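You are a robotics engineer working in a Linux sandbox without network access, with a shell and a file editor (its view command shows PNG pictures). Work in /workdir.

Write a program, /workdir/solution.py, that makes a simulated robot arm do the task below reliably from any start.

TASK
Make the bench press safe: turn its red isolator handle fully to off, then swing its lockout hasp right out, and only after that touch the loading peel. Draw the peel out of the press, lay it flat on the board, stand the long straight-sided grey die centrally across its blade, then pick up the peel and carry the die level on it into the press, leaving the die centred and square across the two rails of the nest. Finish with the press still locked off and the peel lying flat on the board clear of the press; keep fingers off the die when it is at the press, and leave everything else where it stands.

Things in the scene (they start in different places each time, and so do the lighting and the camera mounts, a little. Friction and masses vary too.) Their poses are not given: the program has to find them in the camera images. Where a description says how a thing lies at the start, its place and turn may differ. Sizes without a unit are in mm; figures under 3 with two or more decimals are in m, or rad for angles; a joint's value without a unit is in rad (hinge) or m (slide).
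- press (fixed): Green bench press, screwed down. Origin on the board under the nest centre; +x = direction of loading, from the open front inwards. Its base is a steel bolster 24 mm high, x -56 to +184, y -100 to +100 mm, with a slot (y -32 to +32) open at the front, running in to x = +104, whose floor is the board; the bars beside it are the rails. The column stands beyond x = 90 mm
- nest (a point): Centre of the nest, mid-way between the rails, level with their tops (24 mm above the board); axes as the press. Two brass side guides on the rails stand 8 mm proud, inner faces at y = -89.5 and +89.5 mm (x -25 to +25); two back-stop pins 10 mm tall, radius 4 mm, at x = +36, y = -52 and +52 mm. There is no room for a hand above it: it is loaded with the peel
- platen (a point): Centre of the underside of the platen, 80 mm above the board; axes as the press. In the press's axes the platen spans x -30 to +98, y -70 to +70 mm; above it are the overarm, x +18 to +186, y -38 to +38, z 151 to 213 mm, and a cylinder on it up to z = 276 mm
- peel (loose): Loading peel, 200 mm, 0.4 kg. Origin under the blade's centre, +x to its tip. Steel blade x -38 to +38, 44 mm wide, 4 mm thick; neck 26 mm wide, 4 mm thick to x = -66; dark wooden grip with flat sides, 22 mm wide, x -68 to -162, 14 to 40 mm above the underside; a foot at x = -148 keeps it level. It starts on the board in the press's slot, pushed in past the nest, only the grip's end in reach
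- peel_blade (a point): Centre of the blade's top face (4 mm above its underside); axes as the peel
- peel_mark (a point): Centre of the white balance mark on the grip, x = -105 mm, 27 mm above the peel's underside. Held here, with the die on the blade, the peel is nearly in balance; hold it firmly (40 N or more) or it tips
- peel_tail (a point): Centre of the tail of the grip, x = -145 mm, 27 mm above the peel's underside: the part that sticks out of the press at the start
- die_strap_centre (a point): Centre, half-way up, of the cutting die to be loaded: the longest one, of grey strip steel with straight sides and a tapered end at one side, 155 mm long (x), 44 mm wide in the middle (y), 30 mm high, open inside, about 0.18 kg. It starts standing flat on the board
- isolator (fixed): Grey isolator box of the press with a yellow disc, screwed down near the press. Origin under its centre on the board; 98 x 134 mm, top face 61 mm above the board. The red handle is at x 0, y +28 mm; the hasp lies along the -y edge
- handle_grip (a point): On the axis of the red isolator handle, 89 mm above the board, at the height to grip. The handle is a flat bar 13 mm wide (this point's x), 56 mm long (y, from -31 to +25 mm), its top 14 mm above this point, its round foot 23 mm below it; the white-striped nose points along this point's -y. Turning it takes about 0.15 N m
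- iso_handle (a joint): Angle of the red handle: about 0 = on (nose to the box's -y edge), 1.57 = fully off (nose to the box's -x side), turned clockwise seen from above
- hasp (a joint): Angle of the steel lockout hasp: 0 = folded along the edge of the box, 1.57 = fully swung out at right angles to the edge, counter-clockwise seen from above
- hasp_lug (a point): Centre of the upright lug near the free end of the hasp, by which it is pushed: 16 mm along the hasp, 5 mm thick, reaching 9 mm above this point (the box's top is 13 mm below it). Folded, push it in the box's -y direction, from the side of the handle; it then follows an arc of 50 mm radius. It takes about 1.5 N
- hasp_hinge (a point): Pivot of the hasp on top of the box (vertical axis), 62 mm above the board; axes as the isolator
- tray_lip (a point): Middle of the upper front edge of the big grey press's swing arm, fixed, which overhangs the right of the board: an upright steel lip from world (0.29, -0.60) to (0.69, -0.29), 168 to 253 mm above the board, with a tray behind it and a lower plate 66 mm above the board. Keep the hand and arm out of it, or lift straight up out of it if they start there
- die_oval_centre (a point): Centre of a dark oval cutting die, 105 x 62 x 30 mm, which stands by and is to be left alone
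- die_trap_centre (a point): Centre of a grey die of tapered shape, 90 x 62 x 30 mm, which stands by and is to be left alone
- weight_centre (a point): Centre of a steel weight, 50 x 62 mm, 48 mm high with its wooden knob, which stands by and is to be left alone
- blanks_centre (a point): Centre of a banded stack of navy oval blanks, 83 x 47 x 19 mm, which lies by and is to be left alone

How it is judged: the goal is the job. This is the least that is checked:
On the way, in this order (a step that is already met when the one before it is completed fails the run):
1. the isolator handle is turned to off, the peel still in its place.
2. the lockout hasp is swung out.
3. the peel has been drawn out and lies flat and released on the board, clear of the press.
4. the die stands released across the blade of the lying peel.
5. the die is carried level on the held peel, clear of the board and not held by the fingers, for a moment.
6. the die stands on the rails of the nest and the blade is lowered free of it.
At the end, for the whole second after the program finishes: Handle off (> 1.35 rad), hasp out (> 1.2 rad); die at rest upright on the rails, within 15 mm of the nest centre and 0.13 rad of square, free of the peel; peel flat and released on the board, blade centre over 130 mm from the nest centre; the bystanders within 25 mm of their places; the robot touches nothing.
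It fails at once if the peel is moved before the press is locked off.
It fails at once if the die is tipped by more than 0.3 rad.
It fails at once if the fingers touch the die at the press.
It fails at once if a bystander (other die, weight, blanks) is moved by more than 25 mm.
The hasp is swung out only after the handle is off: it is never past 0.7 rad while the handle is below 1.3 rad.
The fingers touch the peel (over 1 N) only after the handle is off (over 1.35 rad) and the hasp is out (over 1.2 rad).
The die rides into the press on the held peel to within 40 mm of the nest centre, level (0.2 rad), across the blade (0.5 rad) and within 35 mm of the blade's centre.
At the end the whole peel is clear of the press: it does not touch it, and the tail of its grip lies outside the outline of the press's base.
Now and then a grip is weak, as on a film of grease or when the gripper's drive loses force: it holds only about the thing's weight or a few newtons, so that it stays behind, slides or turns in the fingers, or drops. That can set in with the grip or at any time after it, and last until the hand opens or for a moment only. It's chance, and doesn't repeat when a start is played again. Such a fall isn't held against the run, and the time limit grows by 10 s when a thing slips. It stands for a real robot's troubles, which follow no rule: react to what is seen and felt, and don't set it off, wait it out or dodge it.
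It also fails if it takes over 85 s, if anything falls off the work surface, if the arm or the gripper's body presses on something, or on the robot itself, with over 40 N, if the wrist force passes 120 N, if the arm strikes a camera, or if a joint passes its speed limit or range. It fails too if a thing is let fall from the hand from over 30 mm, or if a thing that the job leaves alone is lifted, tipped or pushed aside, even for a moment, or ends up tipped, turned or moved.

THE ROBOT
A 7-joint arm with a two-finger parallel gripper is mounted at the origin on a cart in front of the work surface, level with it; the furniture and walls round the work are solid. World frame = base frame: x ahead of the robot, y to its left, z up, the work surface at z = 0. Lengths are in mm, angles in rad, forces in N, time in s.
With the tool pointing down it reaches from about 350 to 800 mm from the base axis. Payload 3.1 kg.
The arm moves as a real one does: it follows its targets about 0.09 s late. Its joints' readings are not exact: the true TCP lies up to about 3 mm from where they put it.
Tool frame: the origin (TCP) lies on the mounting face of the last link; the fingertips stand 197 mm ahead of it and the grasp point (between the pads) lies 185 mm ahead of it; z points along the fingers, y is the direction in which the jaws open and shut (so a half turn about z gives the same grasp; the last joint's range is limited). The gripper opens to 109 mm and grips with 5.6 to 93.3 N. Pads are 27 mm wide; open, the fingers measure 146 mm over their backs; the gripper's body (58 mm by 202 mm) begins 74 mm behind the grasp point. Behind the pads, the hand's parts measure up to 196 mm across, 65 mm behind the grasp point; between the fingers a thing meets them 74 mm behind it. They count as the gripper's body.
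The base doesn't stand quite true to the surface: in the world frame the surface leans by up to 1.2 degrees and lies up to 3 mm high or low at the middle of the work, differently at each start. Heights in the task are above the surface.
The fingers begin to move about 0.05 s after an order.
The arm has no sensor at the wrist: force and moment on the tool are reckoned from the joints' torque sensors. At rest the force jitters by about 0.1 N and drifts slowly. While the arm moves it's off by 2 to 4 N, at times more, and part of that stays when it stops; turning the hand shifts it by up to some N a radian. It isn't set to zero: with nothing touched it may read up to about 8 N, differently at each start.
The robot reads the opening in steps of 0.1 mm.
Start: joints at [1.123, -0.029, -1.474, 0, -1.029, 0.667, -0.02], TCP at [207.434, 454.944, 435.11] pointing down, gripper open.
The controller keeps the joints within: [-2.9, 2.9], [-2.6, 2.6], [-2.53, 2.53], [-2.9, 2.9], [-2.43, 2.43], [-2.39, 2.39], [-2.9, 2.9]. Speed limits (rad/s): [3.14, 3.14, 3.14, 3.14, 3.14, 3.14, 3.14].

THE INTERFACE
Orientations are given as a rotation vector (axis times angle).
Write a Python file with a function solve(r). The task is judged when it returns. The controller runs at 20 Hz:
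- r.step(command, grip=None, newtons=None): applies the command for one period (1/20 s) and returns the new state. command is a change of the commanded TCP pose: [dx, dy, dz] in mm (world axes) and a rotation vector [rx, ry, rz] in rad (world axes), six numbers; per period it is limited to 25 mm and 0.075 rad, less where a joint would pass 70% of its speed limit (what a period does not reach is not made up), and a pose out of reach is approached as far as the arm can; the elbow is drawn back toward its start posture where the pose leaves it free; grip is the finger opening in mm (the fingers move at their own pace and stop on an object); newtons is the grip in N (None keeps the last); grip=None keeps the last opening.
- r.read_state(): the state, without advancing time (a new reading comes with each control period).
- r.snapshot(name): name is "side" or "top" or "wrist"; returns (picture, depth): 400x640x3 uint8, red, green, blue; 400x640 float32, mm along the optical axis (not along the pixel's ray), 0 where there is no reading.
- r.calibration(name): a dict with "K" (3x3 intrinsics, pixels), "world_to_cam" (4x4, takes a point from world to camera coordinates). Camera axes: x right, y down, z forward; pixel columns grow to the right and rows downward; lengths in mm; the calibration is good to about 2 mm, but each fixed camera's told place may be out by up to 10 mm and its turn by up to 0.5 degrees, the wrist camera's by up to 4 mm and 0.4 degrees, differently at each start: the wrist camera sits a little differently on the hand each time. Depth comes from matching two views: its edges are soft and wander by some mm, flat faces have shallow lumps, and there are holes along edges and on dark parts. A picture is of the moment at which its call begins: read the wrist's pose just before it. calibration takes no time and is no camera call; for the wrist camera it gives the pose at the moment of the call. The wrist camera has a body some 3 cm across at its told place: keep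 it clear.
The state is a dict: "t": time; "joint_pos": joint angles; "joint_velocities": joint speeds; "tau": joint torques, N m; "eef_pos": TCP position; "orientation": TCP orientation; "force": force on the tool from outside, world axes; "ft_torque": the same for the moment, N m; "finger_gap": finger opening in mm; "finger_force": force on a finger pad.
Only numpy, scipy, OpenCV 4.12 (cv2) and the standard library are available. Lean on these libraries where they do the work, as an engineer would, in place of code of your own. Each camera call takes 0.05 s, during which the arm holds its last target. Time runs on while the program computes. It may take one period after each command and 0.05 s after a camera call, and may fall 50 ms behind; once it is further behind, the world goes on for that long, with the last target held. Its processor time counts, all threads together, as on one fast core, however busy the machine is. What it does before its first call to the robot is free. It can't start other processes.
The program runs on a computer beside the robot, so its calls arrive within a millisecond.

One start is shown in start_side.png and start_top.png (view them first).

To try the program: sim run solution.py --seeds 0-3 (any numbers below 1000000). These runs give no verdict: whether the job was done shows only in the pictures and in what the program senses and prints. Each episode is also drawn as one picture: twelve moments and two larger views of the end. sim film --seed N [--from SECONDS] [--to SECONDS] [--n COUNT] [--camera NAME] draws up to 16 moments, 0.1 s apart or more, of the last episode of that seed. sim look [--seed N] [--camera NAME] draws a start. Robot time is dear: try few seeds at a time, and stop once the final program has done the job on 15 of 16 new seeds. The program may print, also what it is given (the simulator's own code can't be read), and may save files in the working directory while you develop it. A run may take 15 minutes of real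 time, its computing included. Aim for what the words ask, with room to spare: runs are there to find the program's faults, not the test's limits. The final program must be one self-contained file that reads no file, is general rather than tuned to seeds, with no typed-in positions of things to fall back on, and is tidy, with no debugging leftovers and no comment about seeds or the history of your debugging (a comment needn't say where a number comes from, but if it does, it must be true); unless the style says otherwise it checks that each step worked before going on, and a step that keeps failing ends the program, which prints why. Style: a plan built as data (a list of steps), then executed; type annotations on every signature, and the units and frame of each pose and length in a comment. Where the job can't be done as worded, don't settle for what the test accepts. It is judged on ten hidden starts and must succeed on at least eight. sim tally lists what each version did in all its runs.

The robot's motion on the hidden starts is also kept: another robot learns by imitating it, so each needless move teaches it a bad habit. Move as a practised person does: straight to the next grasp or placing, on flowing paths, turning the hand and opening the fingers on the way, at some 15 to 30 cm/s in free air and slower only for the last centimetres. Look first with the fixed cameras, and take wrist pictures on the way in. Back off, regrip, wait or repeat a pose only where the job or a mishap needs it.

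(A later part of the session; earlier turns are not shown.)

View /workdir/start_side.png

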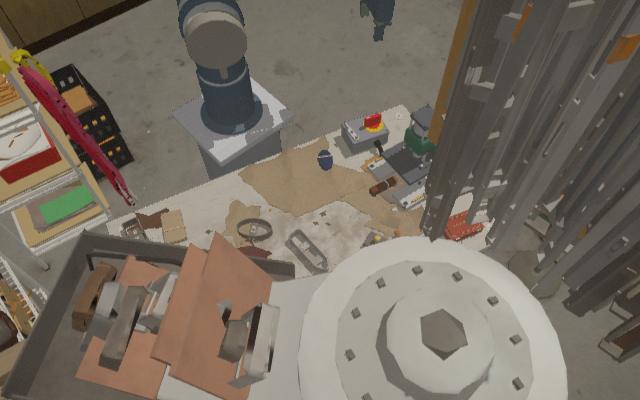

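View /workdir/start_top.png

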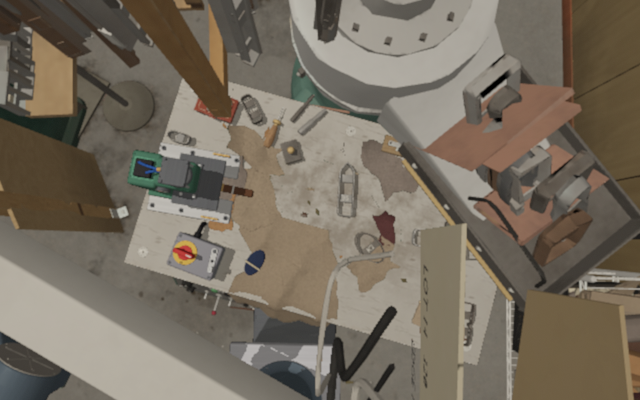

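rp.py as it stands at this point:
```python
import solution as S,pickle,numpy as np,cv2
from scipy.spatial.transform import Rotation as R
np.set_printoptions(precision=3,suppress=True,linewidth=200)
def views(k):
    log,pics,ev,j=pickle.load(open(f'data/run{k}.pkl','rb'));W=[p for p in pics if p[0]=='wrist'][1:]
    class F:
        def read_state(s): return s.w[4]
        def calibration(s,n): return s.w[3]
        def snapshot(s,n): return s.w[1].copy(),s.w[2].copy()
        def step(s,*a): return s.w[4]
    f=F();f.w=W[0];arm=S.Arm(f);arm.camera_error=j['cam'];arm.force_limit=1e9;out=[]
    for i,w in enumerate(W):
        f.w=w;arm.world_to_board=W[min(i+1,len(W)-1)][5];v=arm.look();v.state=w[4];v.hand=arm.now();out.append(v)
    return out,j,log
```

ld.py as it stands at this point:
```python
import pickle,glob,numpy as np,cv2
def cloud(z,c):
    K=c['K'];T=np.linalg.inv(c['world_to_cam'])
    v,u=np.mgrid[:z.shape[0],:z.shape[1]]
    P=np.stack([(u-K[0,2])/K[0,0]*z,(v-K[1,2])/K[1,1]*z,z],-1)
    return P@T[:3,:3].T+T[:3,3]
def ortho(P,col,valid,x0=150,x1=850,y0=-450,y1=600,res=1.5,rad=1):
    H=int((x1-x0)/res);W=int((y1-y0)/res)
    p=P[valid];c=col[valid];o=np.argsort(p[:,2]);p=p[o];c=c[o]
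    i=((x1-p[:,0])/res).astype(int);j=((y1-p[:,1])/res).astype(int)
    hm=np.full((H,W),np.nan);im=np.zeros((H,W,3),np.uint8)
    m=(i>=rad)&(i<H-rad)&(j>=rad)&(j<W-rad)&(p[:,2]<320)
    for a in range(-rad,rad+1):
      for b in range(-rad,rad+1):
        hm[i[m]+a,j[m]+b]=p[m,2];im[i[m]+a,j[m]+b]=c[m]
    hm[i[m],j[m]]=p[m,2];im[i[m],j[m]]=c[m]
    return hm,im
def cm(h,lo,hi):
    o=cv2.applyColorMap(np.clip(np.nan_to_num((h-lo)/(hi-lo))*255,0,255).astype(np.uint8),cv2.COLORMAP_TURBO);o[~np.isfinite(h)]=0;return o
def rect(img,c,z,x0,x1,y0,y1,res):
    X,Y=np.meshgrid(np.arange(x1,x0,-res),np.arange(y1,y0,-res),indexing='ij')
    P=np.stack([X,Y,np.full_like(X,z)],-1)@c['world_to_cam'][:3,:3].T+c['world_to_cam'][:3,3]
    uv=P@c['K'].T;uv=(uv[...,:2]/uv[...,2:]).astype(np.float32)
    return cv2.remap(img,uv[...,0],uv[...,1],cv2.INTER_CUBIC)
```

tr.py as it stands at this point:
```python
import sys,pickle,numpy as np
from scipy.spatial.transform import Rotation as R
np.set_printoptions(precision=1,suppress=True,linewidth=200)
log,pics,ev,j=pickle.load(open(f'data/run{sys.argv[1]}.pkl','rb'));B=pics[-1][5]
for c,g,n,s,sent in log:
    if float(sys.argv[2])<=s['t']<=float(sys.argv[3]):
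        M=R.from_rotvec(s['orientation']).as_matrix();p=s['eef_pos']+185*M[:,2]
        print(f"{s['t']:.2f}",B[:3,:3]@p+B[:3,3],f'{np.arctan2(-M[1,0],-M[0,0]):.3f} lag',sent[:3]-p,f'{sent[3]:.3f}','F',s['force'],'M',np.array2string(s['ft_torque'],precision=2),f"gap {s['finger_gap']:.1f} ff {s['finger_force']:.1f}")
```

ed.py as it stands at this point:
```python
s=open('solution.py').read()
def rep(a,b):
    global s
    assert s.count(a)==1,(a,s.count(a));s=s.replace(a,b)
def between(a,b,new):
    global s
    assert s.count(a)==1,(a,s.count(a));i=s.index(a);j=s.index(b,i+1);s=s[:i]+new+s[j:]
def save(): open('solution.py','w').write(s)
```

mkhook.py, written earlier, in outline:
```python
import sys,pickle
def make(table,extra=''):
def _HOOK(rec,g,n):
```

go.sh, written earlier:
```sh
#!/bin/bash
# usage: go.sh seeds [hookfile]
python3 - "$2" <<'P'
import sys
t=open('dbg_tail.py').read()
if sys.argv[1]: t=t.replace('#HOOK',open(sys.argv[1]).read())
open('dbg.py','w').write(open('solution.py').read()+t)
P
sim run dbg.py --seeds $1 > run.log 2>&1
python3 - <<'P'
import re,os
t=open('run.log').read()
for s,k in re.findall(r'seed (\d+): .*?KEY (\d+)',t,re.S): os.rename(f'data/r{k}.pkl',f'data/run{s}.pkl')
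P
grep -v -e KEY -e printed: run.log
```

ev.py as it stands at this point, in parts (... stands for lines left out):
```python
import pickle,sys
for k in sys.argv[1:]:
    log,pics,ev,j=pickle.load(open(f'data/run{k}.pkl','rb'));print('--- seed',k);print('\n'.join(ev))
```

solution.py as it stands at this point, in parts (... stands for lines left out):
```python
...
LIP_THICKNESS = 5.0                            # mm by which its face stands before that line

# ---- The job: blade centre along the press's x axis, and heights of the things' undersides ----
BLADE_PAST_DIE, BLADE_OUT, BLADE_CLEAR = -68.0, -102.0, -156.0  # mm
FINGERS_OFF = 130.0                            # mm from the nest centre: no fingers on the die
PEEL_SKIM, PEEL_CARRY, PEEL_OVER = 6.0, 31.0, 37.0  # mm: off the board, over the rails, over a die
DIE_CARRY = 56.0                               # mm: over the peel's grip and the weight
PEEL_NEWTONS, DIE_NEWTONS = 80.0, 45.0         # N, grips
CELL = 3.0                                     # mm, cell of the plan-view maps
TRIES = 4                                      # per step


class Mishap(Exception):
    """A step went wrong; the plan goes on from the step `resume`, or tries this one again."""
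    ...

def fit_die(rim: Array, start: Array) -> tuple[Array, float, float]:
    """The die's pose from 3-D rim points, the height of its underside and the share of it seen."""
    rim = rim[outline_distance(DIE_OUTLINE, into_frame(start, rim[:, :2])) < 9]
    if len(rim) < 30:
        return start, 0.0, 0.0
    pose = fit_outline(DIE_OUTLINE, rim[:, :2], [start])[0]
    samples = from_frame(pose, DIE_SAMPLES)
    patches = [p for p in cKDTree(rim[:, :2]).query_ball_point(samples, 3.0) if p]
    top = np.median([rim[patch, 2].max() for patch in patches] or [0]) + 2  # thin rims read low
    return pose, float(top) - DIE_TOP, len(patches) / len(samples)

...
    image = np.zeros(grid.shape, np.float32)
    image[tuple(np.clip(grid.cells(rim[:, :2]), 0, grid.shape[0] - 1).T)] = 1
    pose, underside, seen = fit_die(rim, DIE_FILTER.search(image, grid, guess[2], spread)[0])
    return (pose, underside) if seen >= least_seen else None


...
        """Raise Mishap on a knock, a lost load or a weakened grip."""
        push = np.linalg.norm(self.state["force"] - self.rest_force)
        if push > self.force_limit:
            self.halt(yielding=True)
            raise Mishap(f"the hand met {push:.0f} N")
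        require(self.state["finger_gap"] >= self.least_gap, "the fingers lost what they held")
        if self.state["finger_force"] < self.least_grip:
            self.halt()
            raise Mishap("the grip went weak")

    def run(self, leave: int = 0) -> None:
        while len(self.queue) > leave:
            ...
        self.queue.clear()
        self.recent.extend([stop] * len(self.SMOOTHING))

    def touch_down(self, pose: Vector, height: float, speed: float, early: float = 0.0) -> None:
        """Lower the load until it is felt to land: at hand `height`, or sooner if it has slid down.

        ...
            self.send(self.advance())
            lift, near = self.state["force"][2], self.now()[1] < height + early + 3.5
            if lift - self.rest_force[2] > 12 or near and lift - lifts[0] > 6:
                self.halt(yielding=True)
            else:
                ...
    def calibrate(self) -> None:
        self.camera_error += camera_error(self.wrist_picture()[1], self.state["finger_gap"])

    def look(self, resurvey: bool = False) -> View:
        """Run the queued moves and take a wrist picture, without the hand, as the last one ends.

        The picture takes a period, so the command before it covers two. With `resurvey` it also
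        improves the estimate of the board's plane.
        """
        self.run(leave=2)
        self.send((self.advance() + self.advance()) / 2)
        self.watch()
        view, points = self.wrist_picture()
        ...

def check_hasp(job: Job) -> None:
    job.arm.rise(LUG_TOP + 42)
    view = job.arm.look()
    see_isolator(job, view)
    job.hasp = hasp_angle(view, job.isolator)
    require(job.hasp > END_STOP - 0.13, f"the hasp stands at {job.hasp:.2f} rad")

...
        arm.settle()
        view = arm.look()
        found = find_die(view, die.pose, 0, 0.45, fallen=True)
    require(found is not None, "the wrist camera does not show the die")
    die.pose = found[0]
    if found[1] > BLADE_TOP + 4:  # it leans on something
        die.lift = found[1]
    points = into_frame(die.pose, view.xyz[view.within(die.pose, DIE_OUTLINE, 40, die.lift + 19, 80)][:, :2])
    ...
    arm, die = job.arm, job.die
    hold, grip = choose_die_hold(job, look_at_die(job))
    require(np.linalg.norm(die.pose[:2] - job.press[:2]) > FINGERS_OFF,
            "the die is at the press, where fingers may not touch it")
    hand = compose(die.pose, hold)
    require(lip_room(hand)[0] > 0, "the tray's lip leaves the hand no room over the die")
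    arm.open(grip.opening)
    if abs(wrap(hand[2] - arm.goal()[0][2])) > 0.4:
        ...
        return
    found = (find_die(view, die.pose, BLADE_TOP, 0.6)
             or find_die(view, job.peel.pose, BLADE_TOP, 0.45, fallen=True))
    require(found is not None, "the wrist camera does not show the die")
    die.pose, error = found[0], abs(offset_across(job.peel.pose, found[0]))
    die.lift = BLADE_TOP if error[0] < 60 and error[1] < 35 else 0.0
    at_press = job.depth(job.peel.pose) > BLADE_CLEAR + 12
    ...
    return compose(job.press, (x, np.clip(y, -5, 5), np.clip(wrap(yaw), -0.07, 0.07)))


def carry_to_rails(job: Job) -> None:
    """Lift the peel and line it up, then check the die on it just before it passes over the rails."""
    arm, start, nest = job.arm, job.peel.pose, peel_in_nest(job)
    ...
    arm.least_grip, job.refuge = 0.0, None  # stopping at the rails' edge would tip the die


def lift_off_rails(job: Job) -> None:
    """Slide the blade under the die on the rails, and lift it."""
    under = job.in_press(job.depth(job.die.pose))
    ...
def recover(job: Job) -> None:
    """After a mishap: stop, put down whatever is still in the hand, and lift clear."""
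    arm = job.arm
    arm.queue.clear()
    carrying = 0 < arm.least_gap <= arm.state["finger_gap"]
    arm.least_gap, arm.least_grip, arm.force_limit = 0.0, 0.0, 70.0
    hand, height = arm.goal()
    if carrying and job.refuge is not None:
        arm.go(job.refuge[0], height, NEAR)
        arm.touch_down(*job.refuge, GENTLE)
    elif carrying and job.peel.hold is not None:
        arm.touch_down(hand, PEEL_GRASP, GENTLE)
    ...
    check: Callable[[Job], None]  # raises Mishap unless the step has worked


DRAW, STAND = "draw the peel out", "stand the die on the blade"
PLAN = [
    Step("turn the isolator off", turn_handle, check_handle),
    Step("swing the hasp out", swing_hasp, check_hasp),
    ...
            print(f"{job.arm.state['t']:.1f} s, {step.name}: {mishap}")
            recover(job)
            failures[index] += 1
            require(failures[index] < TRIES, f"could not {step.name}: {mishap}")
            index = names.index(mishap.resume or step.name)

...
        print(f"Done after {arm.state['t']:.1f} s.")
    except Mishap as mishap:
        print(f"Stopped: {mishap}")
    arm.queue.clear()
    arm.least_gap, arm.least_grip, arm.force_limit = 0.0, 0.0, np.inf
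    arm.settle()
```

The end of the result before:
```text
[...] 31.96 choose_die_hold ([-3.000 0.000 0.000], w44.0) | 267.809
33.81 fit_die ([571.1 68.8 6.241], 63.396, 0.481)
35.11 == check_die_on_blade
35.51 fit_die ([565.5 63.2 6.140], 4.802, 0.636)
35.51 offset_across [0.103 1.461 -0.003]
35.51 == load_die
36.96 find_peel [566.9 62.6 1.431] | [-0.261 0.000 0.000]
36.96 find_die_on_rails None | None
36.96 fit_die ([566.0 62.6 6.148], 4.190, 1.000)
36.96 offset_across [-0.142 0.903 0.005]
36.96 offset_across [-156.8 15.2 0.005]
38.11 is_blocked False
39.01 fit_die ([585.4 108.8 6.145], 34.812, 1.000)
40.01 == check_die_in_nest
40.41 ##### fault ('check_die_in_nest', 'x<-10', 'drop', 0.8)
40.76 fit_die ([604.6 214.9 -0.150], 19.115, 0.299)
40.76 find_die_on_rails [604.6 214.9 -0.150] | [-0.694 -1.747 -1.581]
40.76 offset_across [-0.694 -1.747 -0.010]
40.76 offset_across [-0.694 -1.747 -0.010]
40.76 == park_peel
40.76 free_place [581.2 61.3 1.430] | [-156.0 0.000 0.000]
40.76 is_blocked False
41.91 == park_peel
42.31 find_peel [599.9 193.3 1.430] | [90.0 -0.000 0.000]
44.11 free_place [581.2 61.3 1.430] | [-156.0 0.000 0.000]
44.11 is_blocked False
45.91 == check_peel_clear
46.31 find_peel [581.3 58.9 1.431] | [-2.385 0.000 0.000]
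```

```bash
cd /workdir; python3 - <<'E'
from rp import *
from ld import cm
l=[]
for k,ts in((2,(29.45,31.3,32.0,34.85,36.3)),(18,(20.16,21.11,25.18))):
    V,j,log=views(k)
    for t in ts:
        v=min(V,key=lambda v:abs(v.state['t']-t));im=v.rgb[:300,:,::-1].copy();cv2.putText(im,f'{k} {t}',(5,20),0,.6,(0,255,255),2)
        l.append(np.hstack([im,cm(v.height,-5,80)[:300]]))
cv2.imwrite('a.png',np.vstack(l[:5]));cv2.imwrite('b.png',np.vstack(l[5:]))
E
python3 tr.py 2 29.2 30.6; echo;python3 tr.py 2 32.9 34.5
```

View /workdir/a.png

View /workdir/b.png

```text
29.20 [519.8 -25.5  49.2] 1.383 lag [4.1 1.8 1.2] 1.389 F [-1.1 -2.3 -9.4] M [-0.18 -0.19  0.19] gap 22.0 ff 5.6
29.25 [525.2 -22.   50.4] 1.392 lag [4.1 1.7 1.4] 1.398 F [-1.6  0.3 -9.7] M [-0.3  -0.28  0.01] gap 22.0 ff 5.6
29.30 [530.7 -18.6  51.7] 1.401 lag [3.6 1.9 1.4] 1.407 F [  0.3  -2.3 -10.5] M [-0.23 -0.33  0.14] gap 22.0 ff 5.6
29.35 [535.9 -14.9  52.9] 1.408 lag [2.9 2.2 1.2] 1.414 F [-0.3 -0.3 -7.9] M [-0.3  -0.25  0.01] gap 22.0 ff 5.6
29.40 [540.3 -10.9  53.9] 1.415 lag [2.1 2.6 1.1] 1.419 F [-0.9 -1.8 -8.7] M [-0.27 -0.37  0.12] gap 22.0 ff 5.6
29.45 [543.6  -6.4  54.6] 1.419 lag [1.4 3.  1. ] 1.423 F [ 0.2 -3.  -8.1] M [-0.27 -0.31  0.17] gap 22.0 ff 5.6
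29.55 [547.7   5.7  55.3] 1.428 lag [-0.1 -0.8  0.6] 1.425 F [  1.    4.3 -10. ] M [ 0.3  -0.55  0.01] gap 22.0 ff 5.6
29.60 [547.8   7.6  55.4] 1.430 lag [-0.2 -2.8  0.4] 1.425 F [ 0.4  3.1 -9. ] M [ 0.17 -0.36 -0.04] gap 22.0 ff 5.6
29.65 [547.2   6.4  55.4] 1.428 lag [ 0.4 -1.6  0.2] 1.425 F [-0.5 -2.2 -8.5] M [-0.09 -0.2   0.09] gap 22.0 ff 5.6
29.70 [547.2   6.1  55.2] 1.428 lag [ 0.4 -1.2 -0.4] 1.425 F [ 0.4 -1.7 -8.2] M [-0.23 -0.2   0.09] gap 22.0 ff 5.6
29.75 [547.2   5.9  55.3] 1.427 lag [ 0.4 -1.  -1.6] 1.425 F [-1.8 -1.  -7.4] M [-0.07 -0.13  0.15] gap 22.0 ff 5.6
29.80 [547.8   5.3  54.6] 1.427 lag [-0.2 -0.4 -2.8] 1.425 F [-1.4 -2.9 -5.9] M [-0.22 -0.03  0.22] gap 22.0 ff 5.6
29.85 [548.2   4.8  52.7] 1.426 lag [-0.6  0.1 -3.4] 1.425 F [-2.  -3.8 -6.5] M [-0.42 -0.13  0.23] gap 22.0 ff 5.6
29.90 [548.3   4.4  49.9] 1.425 lag [-0.7  0.5 -3.4] 1.425 F [-2.1 -3.7 -7.7] M [-0.7  -0.26  0.1 ] gap 22.0 ff 5.6
29.95 [548.    4.1  46.4] 1.425 lag [-0.4  0.8 -3. ] 1.425 F [-0.1 -5.5 -5.8] M [-0.84 -0.1   0.1 ] gap 22.0 ff 5.6
30.00 [547.8   3.8  42.8] 1.424 lag [-0.2  1.  -2.4] 1.425 F [-1.3 -6.3 -6.6] M [-1.02 -0.25  0.09] gap 22.0 ff 5.6
30.05 [547.5   3.8  39.3] 1.424 lag [ 0.1  1.1 -1.9] 1.425 F [ 0.3 -5.5 -6.8] M [-1.06 -0.22 -0.02] gap 22.0 ff 5.6
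30.10 [547.2   3.8  36.2] 1.424 lag [ 0.4  1.  -1.4] 1.425 F [ 1.1 -4.8 -8.9] M [-0.98 -0.33 -0.05] gap 22.0 ff 5.6
30.15 [547.    3.9  33.5] 1.424 lag [ 0.5  1.  -0.9] 1.425 F [ 1.4 -4.2 -8.9] M [-0.93 -0.31 -0.07] gap 22.0 ff 5.6
30.20 [547.    3.8  31.3] 1.424 lag [ 0.6  1.  -0.6] 1.425 F [ 0.1 -3.5 -8.1] M [-0.89 -0.28 -0.08] gap 22.0 ff 5.6
30.25 [547.    4.3  29.7] 1.424 lag [ 0.5  0.6 -0.5] 1.425 F [-0.7  0.4 -3.9] M [-0.05 -0.19 -0.  ] gap 22.0 ff 5.6
30.30 [547.2   4.3  29.5] 1.425 lag [ 0.4  0.6 -1.4] 1.425 F [-2.6 -3.   6.2] M [-0.58  0.5   0.1 ] gap 22.0 ff 5.6
30.35 [547.4   4.3  29.4] 1.425 lag [ 0.2  0.6 -2.3] 1.425 F [-3.8 -1.1  8.1] M [-0.2   0.78  0.09] gap 22.0 ff 5.6
30.40 [547.5   4.3  29.3] 1.425 lag [ 0.1  0.6 -3.3] 1.425 F [-5.4 -2.6 14.4] M [-0.45  1.05  0.12] gap 21.7 ff 80.0
30.45 [549.    4.5  28.4] 1.425 lag [-1.6 -0.2  0.9] 1.425 F [ 2.5 -1.5 -4.8] M [-0.1  -0.65  0.1 ] gap 26.1 ff 0.0
30.50 [547.3   4.8  27.9] 1.425 lag [ 0.1 -0.5  1.5] 1.425 F [-3.  -0.8 -6.5] M [-0.09 -0.18  0.08] gap 32.8 ff 0.0
30.55 [548.1   4.7  28.6] 1.425 lag [-0.7 -0.5  0.8] 1.425 F [-0.6 -1.  -6.1] M [-0.15 -0.38  0.08] gap 35.6 ff 0.0
30.60 [549.2   4.6  29.4] 1.425 lag [-1.8 -0.4  0.1] 1.425 F [ 0.5 -1.3 -4.2] M [-0.11 -0.43  0.08] gap 36.5 ff 0.0

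32.90 [545.2   1.5  25.2] 1.425 lag [1.7 0.  0.5] 1.425 F [ 0.2 -0.2 -5.5] M [-0.13 -0.22 -0.  ] gap 44.0 ff 0.0
32.95 [545.7   1.5  24.5] 1.425 lag [1.2 0.1 0.6] 1.425 F [-0.3 -0.5 -4.5] M [-0.14 -0.21  0.02] gap 39.6 ff 0.0
33.00 [546.6   1.5  24.7] 1.425 lag [0.3 0.1 0.2] 1.425 F [-0.3 -0.9 -4.5] M [-0.11 -0.29  0.05] gap 31.5 ff 0.0
33.05 [547.3   1.4  25.2] 1.425 lag [-0.4  0.1 -0.2] 1.425 F [ 2.8 -0.9 -3.4] M [-0.04  0.46  0.06] gap 22.1 ff 4.1
33.10 [547.3   1.4  25.2] 1.425 lag [-0.4  0.2 -0.2] 1.425 F [-0.3 -0.8  0.4] M [-0.05 -0.11  0.06] gap 21.7 ff 80.0
33.15 [547.3   1.4  25.2] 1.425 lag [-0.4  0.2 -0.2] 1.425 F [-0.4 -1.4 -0.2] M [-0.17 -0.12  0.06] gap 21.7 ff 80.0
33.20 [547.3   1.4  25.2] 1.425 lag [-0.4  0.2 -0.2] 1.425 F [-0.4 -1.1  0.1] M [-0.07 -0.12  0.08] gap 21.7 ff 80.0
33.25 [547.3   1.4  25.2] 1.425 lag [-0.4  0.2 -0.1] 1.425 F [-0.5 -1.5 -0.1] M [-0.12 -0.12  0.09] gap 21.7 ff 80.0
33.30 [547.3   1.4  25.2] 1.425 lag [-0.4  0.2  0.2] 1.425 F [-0.3 -1.2 -0.5] M [-0.09 -0.13  0.07] gap 21.7 ff 80.0
33.35 [547.3   1.4  25.2] 1.425 lag [-0.3  0.1  0.7] 1.425 F [-0.1 -1.4 -3.3] M [-0.14 -0.22  0.05] gap 21.7 ff 80.0
33.40 [547.    1.4  25.2] 1.424 lag [-0.1 -0.4  1.6] 1.425 F [ 0.3 -1.8 -8.2] M [-0.28 -0.41 -0.02] gap 21.7 ff 80.0
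33.45 [546.2   1.1  25.5] 1.426 lag [ 0.7 -1.4  2.5] 1.425 F [ -0.5  -1.3 -10.2] M [-0.45 -0.29  0.04] gap 21.7 ff 80.0
33.50 [545.3   0.1  26.3] 1.427 lag [ 1.5 -2.9  2.8] 1.425 F [ -1.3   1.3 -10.5] M [-0.23 -0.23 -0.05] gap 21.7 ff 80.0
33.55 [545.1  -2.3  27.7] 1.428 lag [ 1.3 -4.4  2.3] 1.425 F [-2.3  1.5 -9.2] M [-0.03 -0.23  0.05] gap 21.7 ff 80.0
33.60 [545.8  -6.7  29.3] 1.428 lag [ 0.1 -5.4  1.3] 1.425 F [ 0.9  1.2 -7.5] M [-0.   -0.12  0.01] gap 21.7 ff 80.0
33.65 [546.3 -12.9  30.7] 1.428 lag [-1.3 -5.8  0.2] 1.425 F [  0.5  -1.4 -10.1] M [-0.03 -0.42  0.19] gap 21.7 ff 80.0
33.70 [546.2 -20.2  31.7] 1.427 lag [-2.1 -5.7 -0.8] 1.425 F [-0.7 -0.3 -7.7] M [-0.09 -0.28  0.09] gap 21.7 ff 80.0
33.75 [545.3 -28.1  32.1] 1.426 lag [-2.3 -5.2 -1.2] 1.425 F [ 0.6 -0.4 -8.7] M [-0.22 -0.33  0.03] gap 21.7 ff 80.0
33.80 [543.7 -36.   31.9] 1.424 lag [-1.6 -4.3 -1. ] 1.425 F [ 0.8 -1.2 -8.9] M [-0.29 -0.28  0.03] gap 21.7 ff 80.0
33.85 [541.7 -43.1  31.4] 1.423 lag [-0.5 -3.2 -0.6] 1.425 F [-2.1 -2.5 -9.3] M [-0.32 -0.26  0.13] gap 21.7 ff 80.0
33.90 [540.3 -49.   30.9] 1.422 lag [ 0.2 -1.9 -0.2] 1.425 F [-0.9 -1.8 -9.9] M [-0.41 -0.23  0.04] gap 21.7 ff 80.0
33.95 [539.7 -53.3  30.5] 1.421 lag [ 0.3 -0.6 -0.2] 1.425 F [ 1.4 -4.6 -9.8] M [-0.37 -0.19  0.18] gap 21.7 ff 80.0
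34.00 [539.5 -55.8  30.3] 1.422 lag [ 0.3  0.2 -0.6] 1.425 F [ 0.5 -1.9 -9.1] M [-0.29 -0.23  0.04] gap 21.7 ff 80.0
34.05 [539.5 -56.8  30.2] 1.422 lag [ 0.2  0.6 -1.3] 1.425 F [ 1.6 -1.  -9.1] M [-0.29 -0.22 -0.03] gap 21.7 ff 80.0
34.10 [539.9 -56.9  29.9] 1.424 lag [-0.2  0.5 -1.9] 1.425 F [ 1.4 -0.5 -9.2] M [-0.25 -0.26 -0.03] gap 21.7 ff 80.0
34.15 [540.3 -56.6  29. ] 1.425 lag [-0.6  0.2 -2. ] 1.425 F [ 0.7 -0.4 -9.2] M [-0.09 -0.38  0.05] gap 21.7 ff 80.0
34.20 [540.1 -56.8  27.7] 1.425 lag [-0.5  0.4 -1.7] 1.425 F [-0.  -1.2 -9.4] M [-0.2  -0.37  0.07] gap 21.7 ff 80.0
34.25 [539.7 -56.7  26.3] 1.425 lag [-0.   0.3 -1.3] 1.425 F [ 0.4 -1.8 -9.5] M [-0.17 -0.32  0.1 ] gap 21.7 ff 80.0
34.30 [539.4 -56.4  25. ] 1.425 lag [ 0.3  0.  -1. ] 1.425 F [-0.4 -2.9 24.2] M [-0.42 -0.01  0.01] gap 21.7 ff 80.0
34.35 [540.1 -56.6  25.1] 1.425 lag [-0.4  0.2 -1.8] 1.425 F [-1.2 -1.2 -0.8] M [-0.23  0.04  0.06] gap 21.7 ff 80.0
34.40 [540.6 -56.5  24.7] 1.425 lag [-1.2  0.1  0.3] 1.425 F [ 3.2 -0.6 -5.6] M [-0.15 -0.47  0.01] gap 26.1 ff 0.0
34.45 [539.5 -56.3  24.3] 1.425 lag [-0.1 -0.1  0.8] 1.425 F [ 0.1 -1.1 -5. ] M [-0.08 -0.16  0.07] gap 34.1 ff 0.0
34.50 [539.8 -56.4  24.3] 1.425 lag [-0.4 -0.   0.7] 1.425 F [ 0.5 -1.7 -4.7] M [-0.09 -0.26  0.1 ] gap 40.5 ff 0.0
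```

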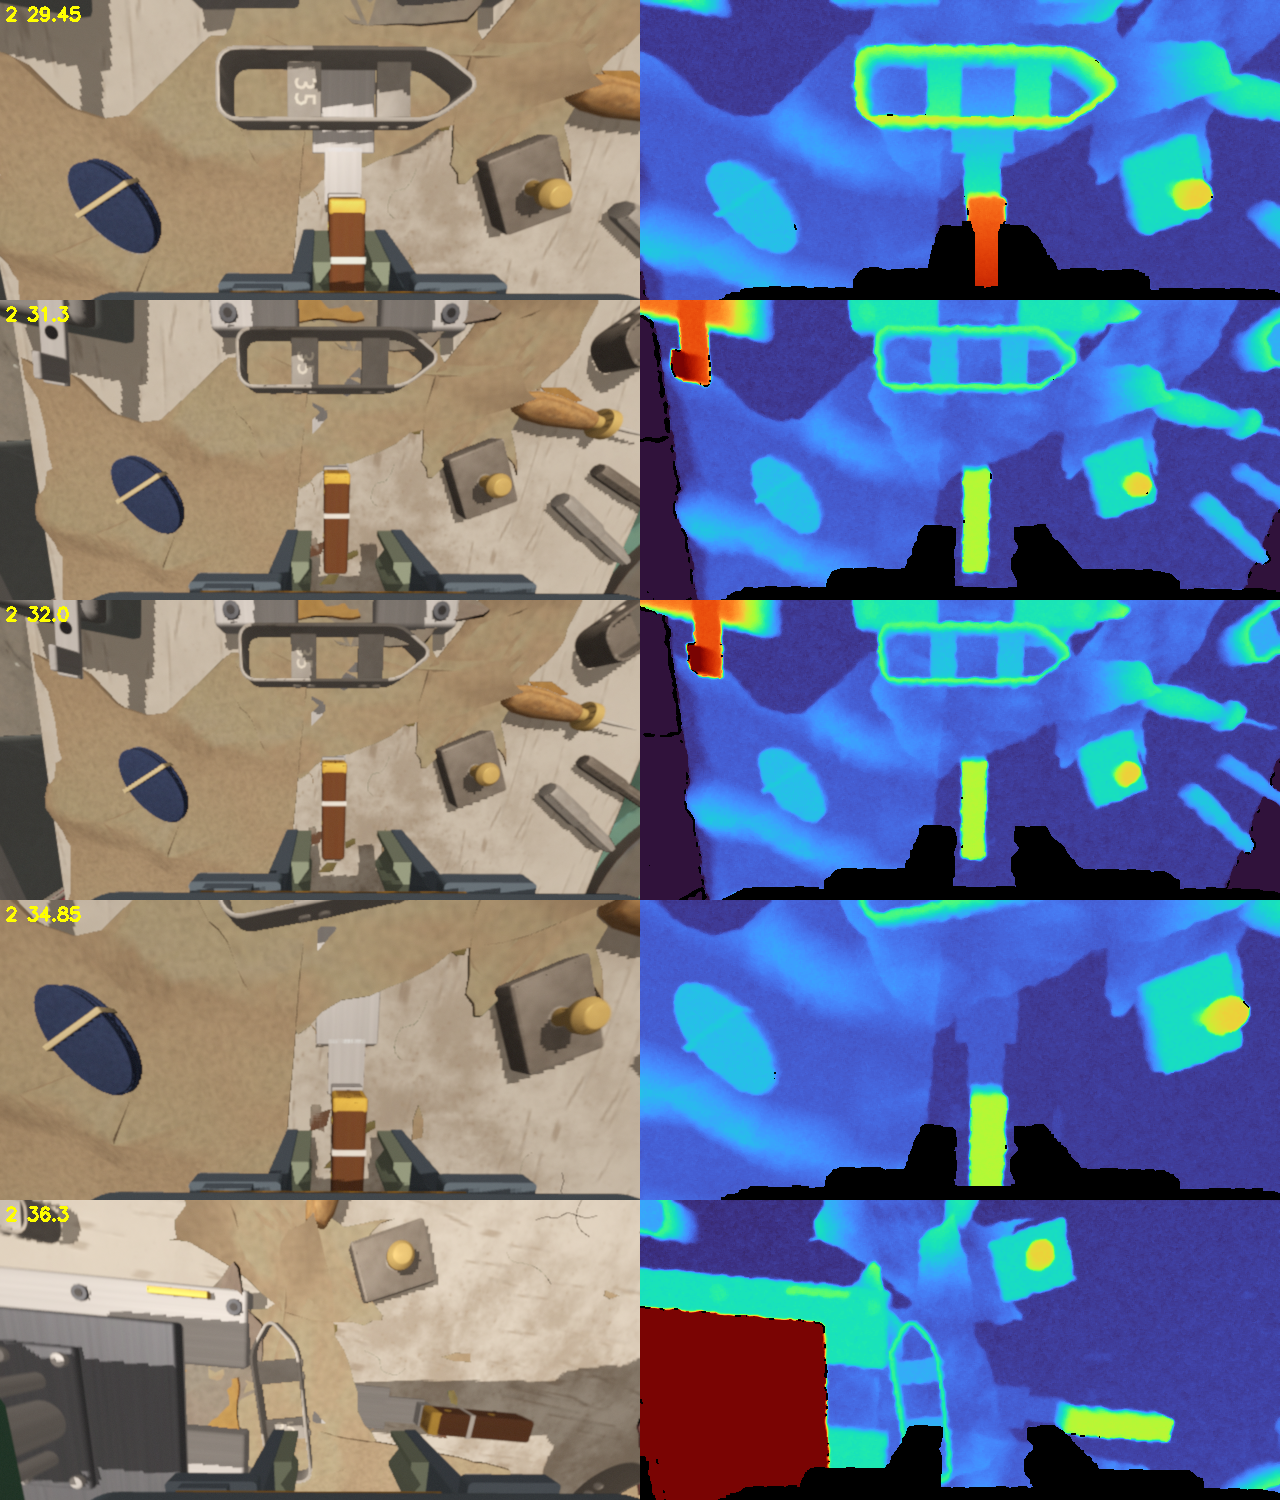

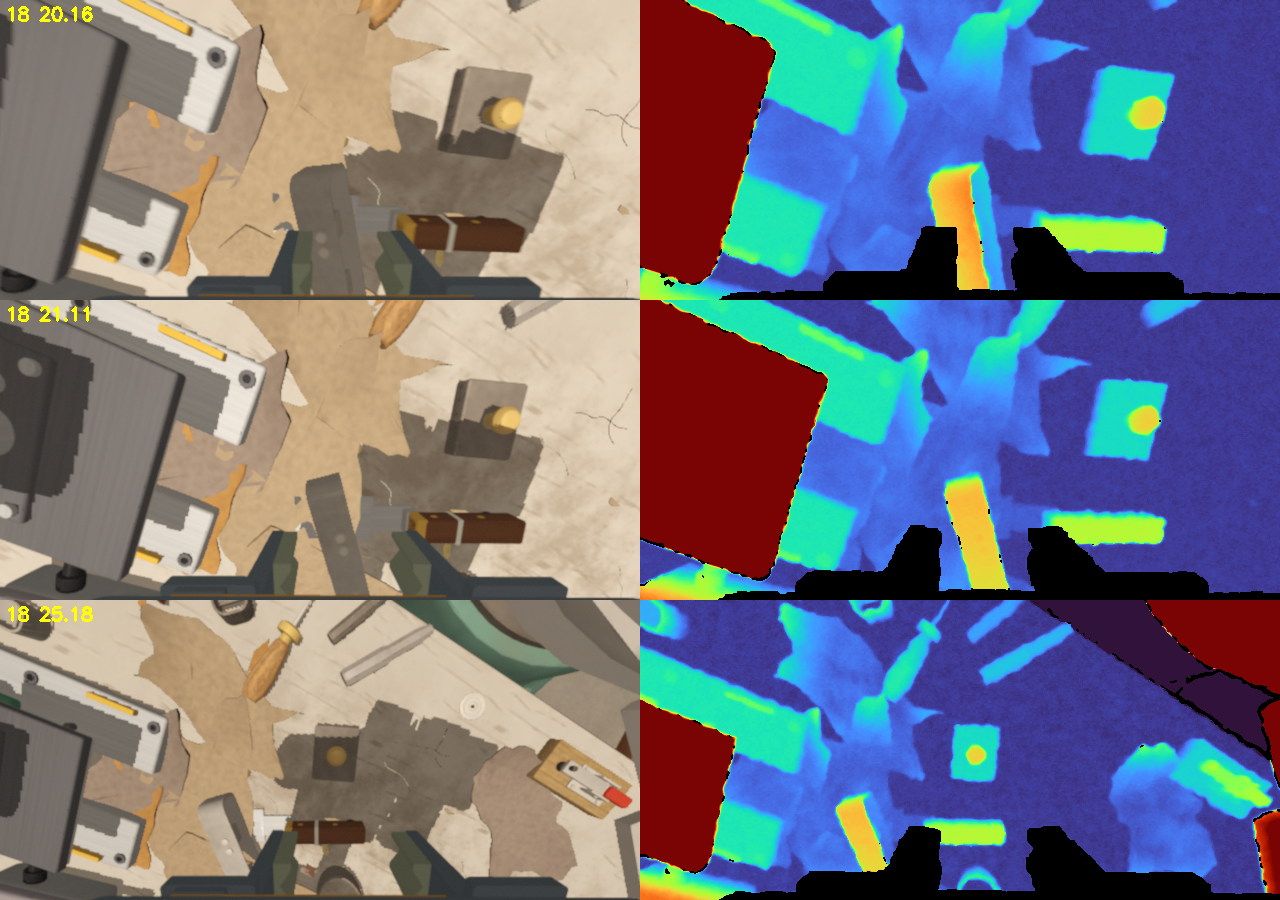

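```bash
cd /workdir; python3 - <<'E'
from ed import *
rep('PEEL_SKIM, PEEL_CARRY, PEEL_OVER = 6.0, 31.0, 37.0','PEEL_SKIM, PEEL_CARRY, PEEL_OVER = 6.0, 28.0, 37.0')
rep('BLADE_PAST_DIE, BLADE_OUT, BLADE_CLEAR = -68.0, -102.0, -156.0  # mm','''BLADE_PAST_DIE = -68.0                         # mm: its tip is out from under a die in the nest
BLADE_AT_RAILS = -85.0                         # mm: a die on it is about to pass over the rails
BLADE_OUT = -102.0                             # mm: its tip is out of the slot
BLADE_CLEAR = -158.0                           # mm: the hand has room over it''')
rep('''        if self.state["finger_force"] < self.least_grip:
            self.halt()
            raise Mishap("the grip went weak")
''','''        require(self.state["finger_force"] >= self.least_grip, "the grip went weak")
''')
between('    def halt(','    def touch_down(','''    def halt(self) -> None:
        """Drop the queued moves and stay where the hand is: for when it has met something."""
        self.queue.clear()
        self.recent.extend([np.r_[self.measured()[:3], self.sent[3:]]] * len(self.SMOOTHING))

    def abandon(self) -> None:
        """Drop the queued moves and the watch on the grip; rise no further, and coast to a stop."""
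        self.queue.clear()
        self.recent.extend([np.r_[s[:2], min(s[2], self.sent[2]), s[3:]] for s in self.recent])
        self.least_gap = self.least_grip = 0.0

''')
s=open('solution.py').read() if 0 else None
import ed
ed.s=ed.s.replace('self.halt(yielding=True)','self.halt()')
rep('''    arm.queue.clear()
    carrying = 0 < arm.least_gap <= arm.state["finger_gap"]
    arm.least_gap, arm.least_grip, arm.force_limit = 0.0, 0.0, 70.0
''','''    carrying = 0 < arm.least_gap <= arm.state["finger_gap"]
    if carrying:
        arm.abandon()
    arm.queue.clear()
    arm.least_gap, arm.least_grip, arm.force_limit = 0.0, 0.0, 70.0
''')
rep('''"""Drop the queued moves and the watch on the grip; rise no further, and coast to a stop."""
        self.queue.clear()
''','''"""Rise no further; what is under way along the board goes on."""
''')
rep('''        self.least_gap = self.least_grip = 0.0

''','''
''')
rep('def abandon(self)','def stop_rising(self)')
rep('arm.abandon()','arm.stop_rising()')
between('def carry_to_rails(','def lift_off_rails(','''def check_die_rides(job: Job) -> None:
    """See, on the move, that the die is still where and as high as the held peel should have it."""
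    view = job.arm.look()
    hand, height = job.arm.now()
    expected, underside = job.die.pose_for(hand), height - PEEL_GRASP + BLADE_TOP
    found = find_die(view, expected, underside, 0.4)
    require(found is not None and abs(found[1] - underside) < 4.5
            and np.hypot(*(found[0] - expected)[:2]) < 7, "the peel or the die slipped on the way in")
    job.die.hold = relative(found[0], hand)


def carry_to_rails(job: Job) -> None:
    """Lift the peel and line it up with the slot, watching the die until it is at the rails."""
    arm, start, nest = job.arm, job.peel.pose, peel_in_nest(job)
    depth = relative(nest, start)[0]
    mouth = compose(nest, (max(depth, BLADE_OUT - 6), 0, 0))
    over = is_blocked(job, start, mouth)
    lift = PEEL_OVER if over else PEEL_CARRY
    job.refuge = (job.peel.hand_for(start), PEEL_GRASP) if over else None
    arm.least_grip = PEEL_NEWTONS / 2
    job.move_peel(start, lift, 1.3 * GENTLE)
    job.move_peel(mouth, lift, NEAR)
    job.move_peel(compose(nest, (max(depth, BLADE_AT_RAILS), 0, 0)), lift, NEAR)
    check_die_rides(job, arm.look(after=0.5))
    check_die_rides(job, arm.look())
    arm.least_grip, job.refuge = 0.0, None  # from here on, putting it down would tip the die


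''')
rep('''def check_die_rides(job: Job) -> None:''','''def check_die_rides(job: Job, view: View) -> None:''')
rep('''    view = job.arm.look()
    hand, height = job.arm.now()
    expected, underside''','''    hand, height = job.arm.now()
    expected, underside''')
rep('def look(self, resurvey: bool = False)','def look(self, resurvey: bool = False, after: float = np.inf)')
rep('''"""Run the queued moves and take a wrist picture, without the hand, as the last one ends.
''','''"""Take a wrist picture, less the hand, as the queued moves end or `after` s into them.
''')
rep('''        self.run(leave=2)
''','''        self.run(leave=int(max(2, len(self.queue) - after / PERIOD)))
''')
rep('''    top = np.median(''','''    top = np.median(''')
rep('''    rim = rim[outline_distance(DIE_OUTLINE, into_frame(start, rim[:, :2])) < 9]
    if len(rim) < 30:
        return start, 0.0, 0.0
''','''    rim = rim[(abs(into_frame(start, rim[:, :2])) < DIE_OUTLINE.max(0) + 9).all(1)]
    on_wall = outline_distance(DIE_OUTLINE, into_frame(start, rim[:, :2])) < 9
    if on_wall.sum() < max(30, 0.68 * len(rim)):  # nothing there, or something that is not hollow
        return start, 0.0, 0.0
    rim = rim[on_wall]
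''')
rep('''    return (pose, underside) if seen >= least_seen else None''','''    return (pose, underside) if seen >= least_seen and underside > -4.8 else None''')
rep('''"the die is at the press, where fingers may not touch it")''','''"the die is at the press, where fingers may not touch it", GIVE_UP)''')
rep('''"the tray's lip leaves the hand no room over the die")''','''"the tray's lip leaves the hand no room over the die", GIVE_UP)''')
rep('''DRAW, STAND = "draw the peel out", "stand the die on the blade"
PLAN''','''PLAN''')
rep('''TRIES = 4                                      # per step
''','''TRIES = 4                                      # per step
DRAW, STAND, GIVE_UP = "draw the peel out", "stand the die on the blade", "give up"
''')
rep('require(failures[index] < TRIES, f"could','require(failures[index] < TRIES and mishap.resume != GIVE_UP, f"could')
rep('''    require(found is not None, "the wrist camera does not show the die")
    die.pose = found[0]
    if found[1]''','''    require(found is not None, "the wrist camera does not show the die standing upright")
    die.pose = found[0]
    if found[1]''')
save()
E
python3 - <<'E'
from rp import *
V,j,log=views(18)
for t in (21.11,24.32,25.18):
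    v=min(V,key=lambda v:abs(v.state['t']-t));print(S.find_die(v,np.array([570,50,3.3]),0,.3,True))
import re
for k in (2,21,0,18):
    V,j,log=views(k);ev=pickle.load(open(f'data/run{k}.pkl','rb'))[2]
    for e in ev:
        m=re.match(r'([\d.]+) fit_die \(\[(.*?)\], ([-\d.]+), ([\d.]+)',e)
        if m and float(m[4])>.25:
            v=min(V,key=lambda v:abs(v.state['t']-float(m[1])));g=np.array(m[2].split(),float);l=max(0,float(m[3]))
            r=S.find_die_on_rails(v,j['press'],g) if 18<l<30 else S.find_die(v,g,l,.1)
            if r is None: print('LOST',k,e)
E
python3 - <<'E'
from mkhook import make
make({2:[('load_die','held>0','grease',99),('load_die','x>-130','grease',99),('load_die','x>-100','drive',99)],
18:[('stand_die','held>.75','drop',.4),('load_die','x>-35','drop',.4)],
10:[('load_die','x>-140','drive',99),('load_die','x>-105','grease',.3),('park_peel','z>45','grease',99)],
5:[('draw_peel','held>0','grease',99),('stand_die','z<60 and held>1','drop',.3),('load_die','x>-95','drop',.4)]})
E
./go.sh 2,18,10,5 hook.py; python3 ev.py 2 18 10 5 | grep -v -e handle -e hasp -e top_face -e survey -e choose -e free_pl -e 'None | None'
```

```text
None
None
None
LOST 18 21.11 fit_die ([643.0 154.0 3.296], -3.639, 0.351)
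LOST 18 21.11 fit_die ([633.3 -46.3 3.392], -5.675, 0.558)
LOST 18 24.32 fit_die ([633.7 -43.6 3.348], -5.694, 0.506)
LOST 18 24.32 fit_die ([634.0 -45.6 3.377], -5.767, 0.545)
LOST 18 25.18 fit_die ([632.9 -46.5 3.394], -5.701, 0.584)
seed 2: ran (37.73 s, 0.33 s of it while the program computed)
  peaks (forces smoothed over 0.04 s; joint_speed as a share of its limit): {'wrist_N': 17.05, 'joint_speed': 0.5}
    22.4 s, carry the die into the nest: the peel or the die slipped on the way in
    26.2 s, carry the die into the nest: the peel or the die slipped on the way in
    29.3 s, carry the die into the nest: the grip went weak
    Done after 35.9 s.
seed 18: ran (23.58 s, 0.43 s of it while the program computed)
  peaks (forces smoothed over 0.04 s; joint_speed as a share of its limit): {'wrist_N': 10.82, 'joint_speed': 0.48}
    17.0 s, stand the die on the blade: the fingers lost what they held
    18.8 s, stand the die on the blade: the wrist camera does not show the die standing upright
    20.2 s, stand the die on the blade: the wrist camera does not show the die standing upright
    21.7 s, stand the die on the blade: the wrist camera does not show the die standing upright
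    Stopped: could not stand the die on the blade: the wrist camera does not show the die standing upright
seed 10: ran (34.83 s, 0.48 s of it while the program computed)
  peaks (forces smoothed over 0.04 s; joint_speed as a share of its limit): {'wrist_N': 21.16, 'joint_speed': 0.49}
    11.2 s, draw the peel out: the peel slipped in the fingers
    19.4 s, stand the die on the blade: the grip went weak
    28.7 s, carry the die into the nest: the grip went weak
    31.1 s, carry the die into the nest: the wrist camera does not show the die
    31.9 s, carry the die into the nest: the wrist camera does not show the die
    32.6 s, carry the die into the nest: the wrist camera does not show the die
    Stopped: could not carry the die into the nest: the wrist camera does not show the die
seed 5: ran (41.98 s, 0.47 s of it while the program computed)
  peaks (forces smoothed over 0.04 s; joint_speed as a share of its limit): {'wrist_N': 10.71, 'joint_speed': 0.49}
    22.6 s, carry the die into the nest: the fingers lost what they held
    23.6 s, carry the die into the nest: the die has shifted on the blade
    Done after 40.1 s.
seed 2 drawn, picture: /workdir/pics/film_45_2.png
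seed 5 drawn, picture: /workdir/pics/film_45_5.png
seed 10 drawn, picture: /workdir/pics/film_45_10.png
seed 18 drawn, picture: /workdir/pics/film_45_18.png
4 run
--- seed 2
8.08 == draw_peel
9.03 find_peel [581.2 252.7 1.407] | [-4.855 -5.339 -0.003]
10.18 is_blocked True
11.18 find_peel [568.9 145.9 1.419] | [-2.890 0.000 0.000]
13.08 == check_peel_clear
13.48 find_peel [510.2 50.6 1.324] | [-1.681 0.000 0.000]
13.48 == stand_die
15.28 fit_die ([619.8 -103.5 5.598], -1.887, 1.000)
17.78 fit_die ([524.3 35.4 5.977], 59.570, 0.468)
18.88 == check_die_on_blade
19.23 fit_die ([512.2 50.6 6.038], 4.690, 0.649)
19.23 offset_across [0.460 -1.981 0.001]
19.23 == load_die
20.68 find_peel [510.1 50.1 1.324] | [-0.475 -0.000 0.000]
20.68 fit_die ([510.7 50.0 6.037], 4.078, 1.000)
20.68 offset_across [-0.010 -0.613 0.000]
20.68 offset_across [-160.1 43.9 -0.100]
21.83 is_blocked False
21.88 ##### fault ('load_die', 'held>0', 'grease', 99)
22.38 fit_die ([438.5 -24.3 6.122], 27.901, 0.130)
23.88 == load_die
24.23 find_peel [531.7 70.6 1.366] | [1.397 0.000 0.000]
24.23 fit_die ([533.2 69.5 6.073], 4.186, 1.000)
24.23 offset_across [-0.735 -1.678 -0.005]
24.23 offset_across [-137.5 24.4 -0.064]
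25.38 is_blocked False
25.93 fit_die ([534.6 69.7 6.080], 26.613, 1.000)
26.13 ##### fault ('load_die', 'x>-130', 'grease', 99)
26.23 fit_die ([482.3 1.824 6.275], 33.383, 0.143)
27.78 == load_die
28.13 find_peel [564.4 118.5 1.430] | [-0.481 -0.000 0.000]
28.13 fit_die ([567.2 124.8 6.140], 4.401, 1.000)
28.13 offset_across [6.672 -1.936 -0.002]
28.13 offset_across [-77.8 -1.153 0.003]
29.28 is_blocked False
29.28 ##### fault ('load_die', 'x>-100', 'drive', 99)
30.38 == load_die
30.73 find_peel [564.8 118.5 1.430] | [0.071 0.000 0.000]
30.73 fit_die ([568.2 124.5 6.142], 4.371, 1.000)
30.73 offset_across [6.412 -2.516 -0.000]
30.73 offset_across [-78.0 -2.165 0.005]
31.88 is_blocked False
32.28 fit_die ([564.3 124.4 6.141], 12.384, 1.000)
32.38 fit_die ([567.1 124.2 6.141], 22.858, 1.000)
33.38 == check_die_in_nest
34.08 fit_die ([579.1 201.3 -0.150], 26.111, 0.338)
34.08 find_die_on_rails [579.1 201.3 -0.150] | [-0.393 -1.760 -1.574]
34.08 offset_across [-0.393 -1.760 -0.003]
34.08 offset_across [-0.393 -1.760 -0.003]
34.08 == park_peel
34.08 is_blocked False
35.48 == check_peel_clear
35.88 find_peel [554.1 45.2 1.424] | [-0.624 0.000 0.000]
--- seed 18
8.06 == draw_peel
8.91 find_peel [594.3 276.5 1.402] | [-3.218 -6.847 -0.039]
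10.06 is_blocked True
11.11 find_peel [575.4 163.6 1.417] | [-3.244 -0.000 0.000]
13.11 == check_peel_clear
13.51 find_peel [576.4 59.9 1.724] | [-2.619 -0.000 0.000]
13.51 == stand_die
14.51 fit_die ([571.9 -198.0 3.844], -1.500, 0.987)
16.41 ##### fault ('stand_die', 'held>.75', 'drop', 0.4)
17.46 == stand_die
17.96 fit_die ([639.3 -43.7 3.351], 0.000, 0.000)
17.96 fit_die ([636.3 -49.7 3.456], 0.000, 0.000)
18.81 fit_die ([636.3 -49.7 3.456], 0.000, 0.000)
18.81 == stand_die
19.36 fit_die ([630.3 -49.7 0.314], 0.000, 0.000)
19.36 fit_die ([636.3 -49.7 3.456], 0.000, 0.000)
20.21 fit_die ([636.3 -49.7 3.456], 0.000, 0.000)
20.21 == stand_die
20.76 fit_die ([639.3 -43.7 3.351], 0.000, 0.000)
20.76 fit_die ([636.3 -49.7 3.456], 0.000, 0.000)
21.66 fit_die ([636.3 -49.7 3.456], 0.000, 0.000)
--- seed 10
8.09 == draw_peel
9.09 find_peel [618.3 247.5 1.490] | [-3.717 -2.991 0.003]
10.24 is_blocked True
11.24 find_peel [595.1 141.6 1.542] | [-4.446 9.1 0.086]
12.54 == draw_peel
12.94 find_peel [604.1 127.0 1.455] | [-3.232 -0.000 0.000]
14.09 is_blocked True
14.44 find_peel [601.8 127.0 1.454] | [0.034 -0.000 0.000]
16.39 == check_peel_clear
16.79 find_peel [593.3 40.6 0.854] | [-0.044 0.000 0.000]
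16.79 == stand_die
18.14 fit_die ([478.6 -162.0 2.522], -1.753, 1.000)
20.89 == stand_die
21.19 fit_die ([479.1 -161.3 2.526], -1.907, 0.948)
23.84 fit_die ([583.3 23.9 2.431], 55.607, 0.558)
24.84 == check_die_on_blade
25.19 fit_die ([595.1 40.9 2.427], 5.044, 0.688)
25.19 offset_across [1.374 -1.141 0.002]
25.19 == load_die
26.64 find_peel [593.4 40.6 0.854] | [0.022 -0.000 0.000]
26.64 fit_die ([593.1 40.2 2.426], 4.168, 1.000)
26.64 offset_across [-0.468 -0.099 0.002]
26.64 offset_across [-158.7 -0.837 -0.598]
27.79 is_blocked True
28.34 fit_die ([593.8 40.1 2.424], 27.809, 1.000)
28.69 ##### fault ('load_die', 'x>-140', 'drive', 99)
30.84 == load_die
31.14 find_peel [593.7 41.3 0.854] | [0.657 0.000 0.000]
31.14 fit_die ([571.9 121.5 2.755], -1.481, 0.338)
31.14 fit_die ([608.2 114.9 3.004], 1.220, 0.429)
31.56 == load_die
31.91 find_peel [594.0 41.7 0.854] | [0.445 0.000 0.000]
31.91 fit_die ([574.6 118.2 2.618], 0.000, 0.000)
31.91 fit_die ([608.6 114.7 3.003], 1.046, 0.403)
32.26 == load_die
32.61 find_peel [593.9 41.6 0.854] | [-0.060 -0.000 0.000]
32.61 fit_die ([569.5 122.0 2.750], -1.681, 0.312)
32.61 fit_die ([607.9 115.3 3.013], 0.935, 0.429)
--- seed 5
8.07 == draw_peel
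8.93 find_peel [572.6 265.3 1.618] | [-1.606 -7.4 -0.044]
10.07 is_blocked False
10.12 ##### fault ('draw_peel', 'held>0', 'grease', 99)
12.32 == check_peel_clear
12.72 find_peel [600.1 61.5 1.852] | [-1.661 -0.000 0.000]
12.72 == stand_die
14.53 fit_die ([501.0 -91.4 2.882], -1.710, 0.896)
16.98 fit_die ([586.7 46.3 3.343], 54.163, 0.532)
17.23 ##### fault ('stand_die', 'z<60 and held>1', 'drop', 0.3)
17.82 == check_die_on_blade
18.18 fit_die ([599.5 61.2 3.441], 4.436, 0.688)
18.18 offset_across [-0.118 0.619 0.018]
18.18 == load_die
19.62 find_peel [600.3 60.8 1.852] | [-0.703 0.000 0.000]
19.62 fit_die ([600.4 59.8 3.420], 4.372, 1.000)
19.62 offset_across [-1.000 0.157 -0.003]
19.62 offset_across [-161.6 -15.4 0.196]
20.77 is_blocked False
21.32 fit_die ([601.3 60.2 3.411], 26.297, 1.000)
21.77 fit_die ([585.7 98.3 3.276], 34.361, 1.000)
22.02 ##### fault ('load_die', 'x>-95', 'drop', 0.4)
23.07 == load_die
23.62 find_peel [580.1 143.5 1.676] | [-53.7 -1.613 0.020]
23.62 fit_die ([591.1 190.0 3.142], 0.000, 0.000)
23.62 fit_die ([589.0 118.3 2.780], 3.090, 1.000)
23.62 offset_across [-26.0 -6.207 -0.466]
24.02 == draw_peel
24.38 find_peel [580.0 144.5 1.676] | [1.015 -0.000 0.000]
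25.52 is_blocked False
27.02 == check_peel_clear
27.43 find_peel [585.7 61.7 1.653] | [-0.370 0.000 0.000]
27.43 == stand_die
29.18 fit_die ([594.0 36.7 2.752], 2.080, 0.922)
31.18 fit_die ([589.6 56.5 3.077], 60.050, 0.610)
32.48 == check_die_on_blade
32.88 fit_die ([584.9 61.8 3.221], 4.682, 0.766)
32.88 offset_across [0.140 0.870 -0.002]
32.88 == load_die
34.33 find_peel [585.7 61.8 1.653] | [0.066 0.000 0.000]
34.33 fit_die ([585.4 60.1 3.217], 4.103, 1.000)
34.33 offset_across [-1.629 0.517 -0.007]
34.33 offset_across [-160.0 -0.439 -0.007]
35.48 is_blocked False
36.02 fit_die ([587.3 60.4 3.211], 26.254, 1.000)
36.38 fit_die ([582.7 94.9 3.219], 33.018, 1.000)
37.42 == check_die_in_nest
38.17 fit_die ([571.5 218.9 3.240], 7.905, 0.299)
38.17 find_die_on_rails [571.5 218.9 3.240] | [-0.666 0.444 1.588]
38.17 offset_across [-0.666 0.444 0.017]
38.17 offset_across [-0.666 0.444 0.017]
38.17 == park_peel
38.17 is_blocked False
39.67 == check_peel_clear
40.08 find_peel [585.8 61.9 1.652] | [0.008 0.000 0.000]
```

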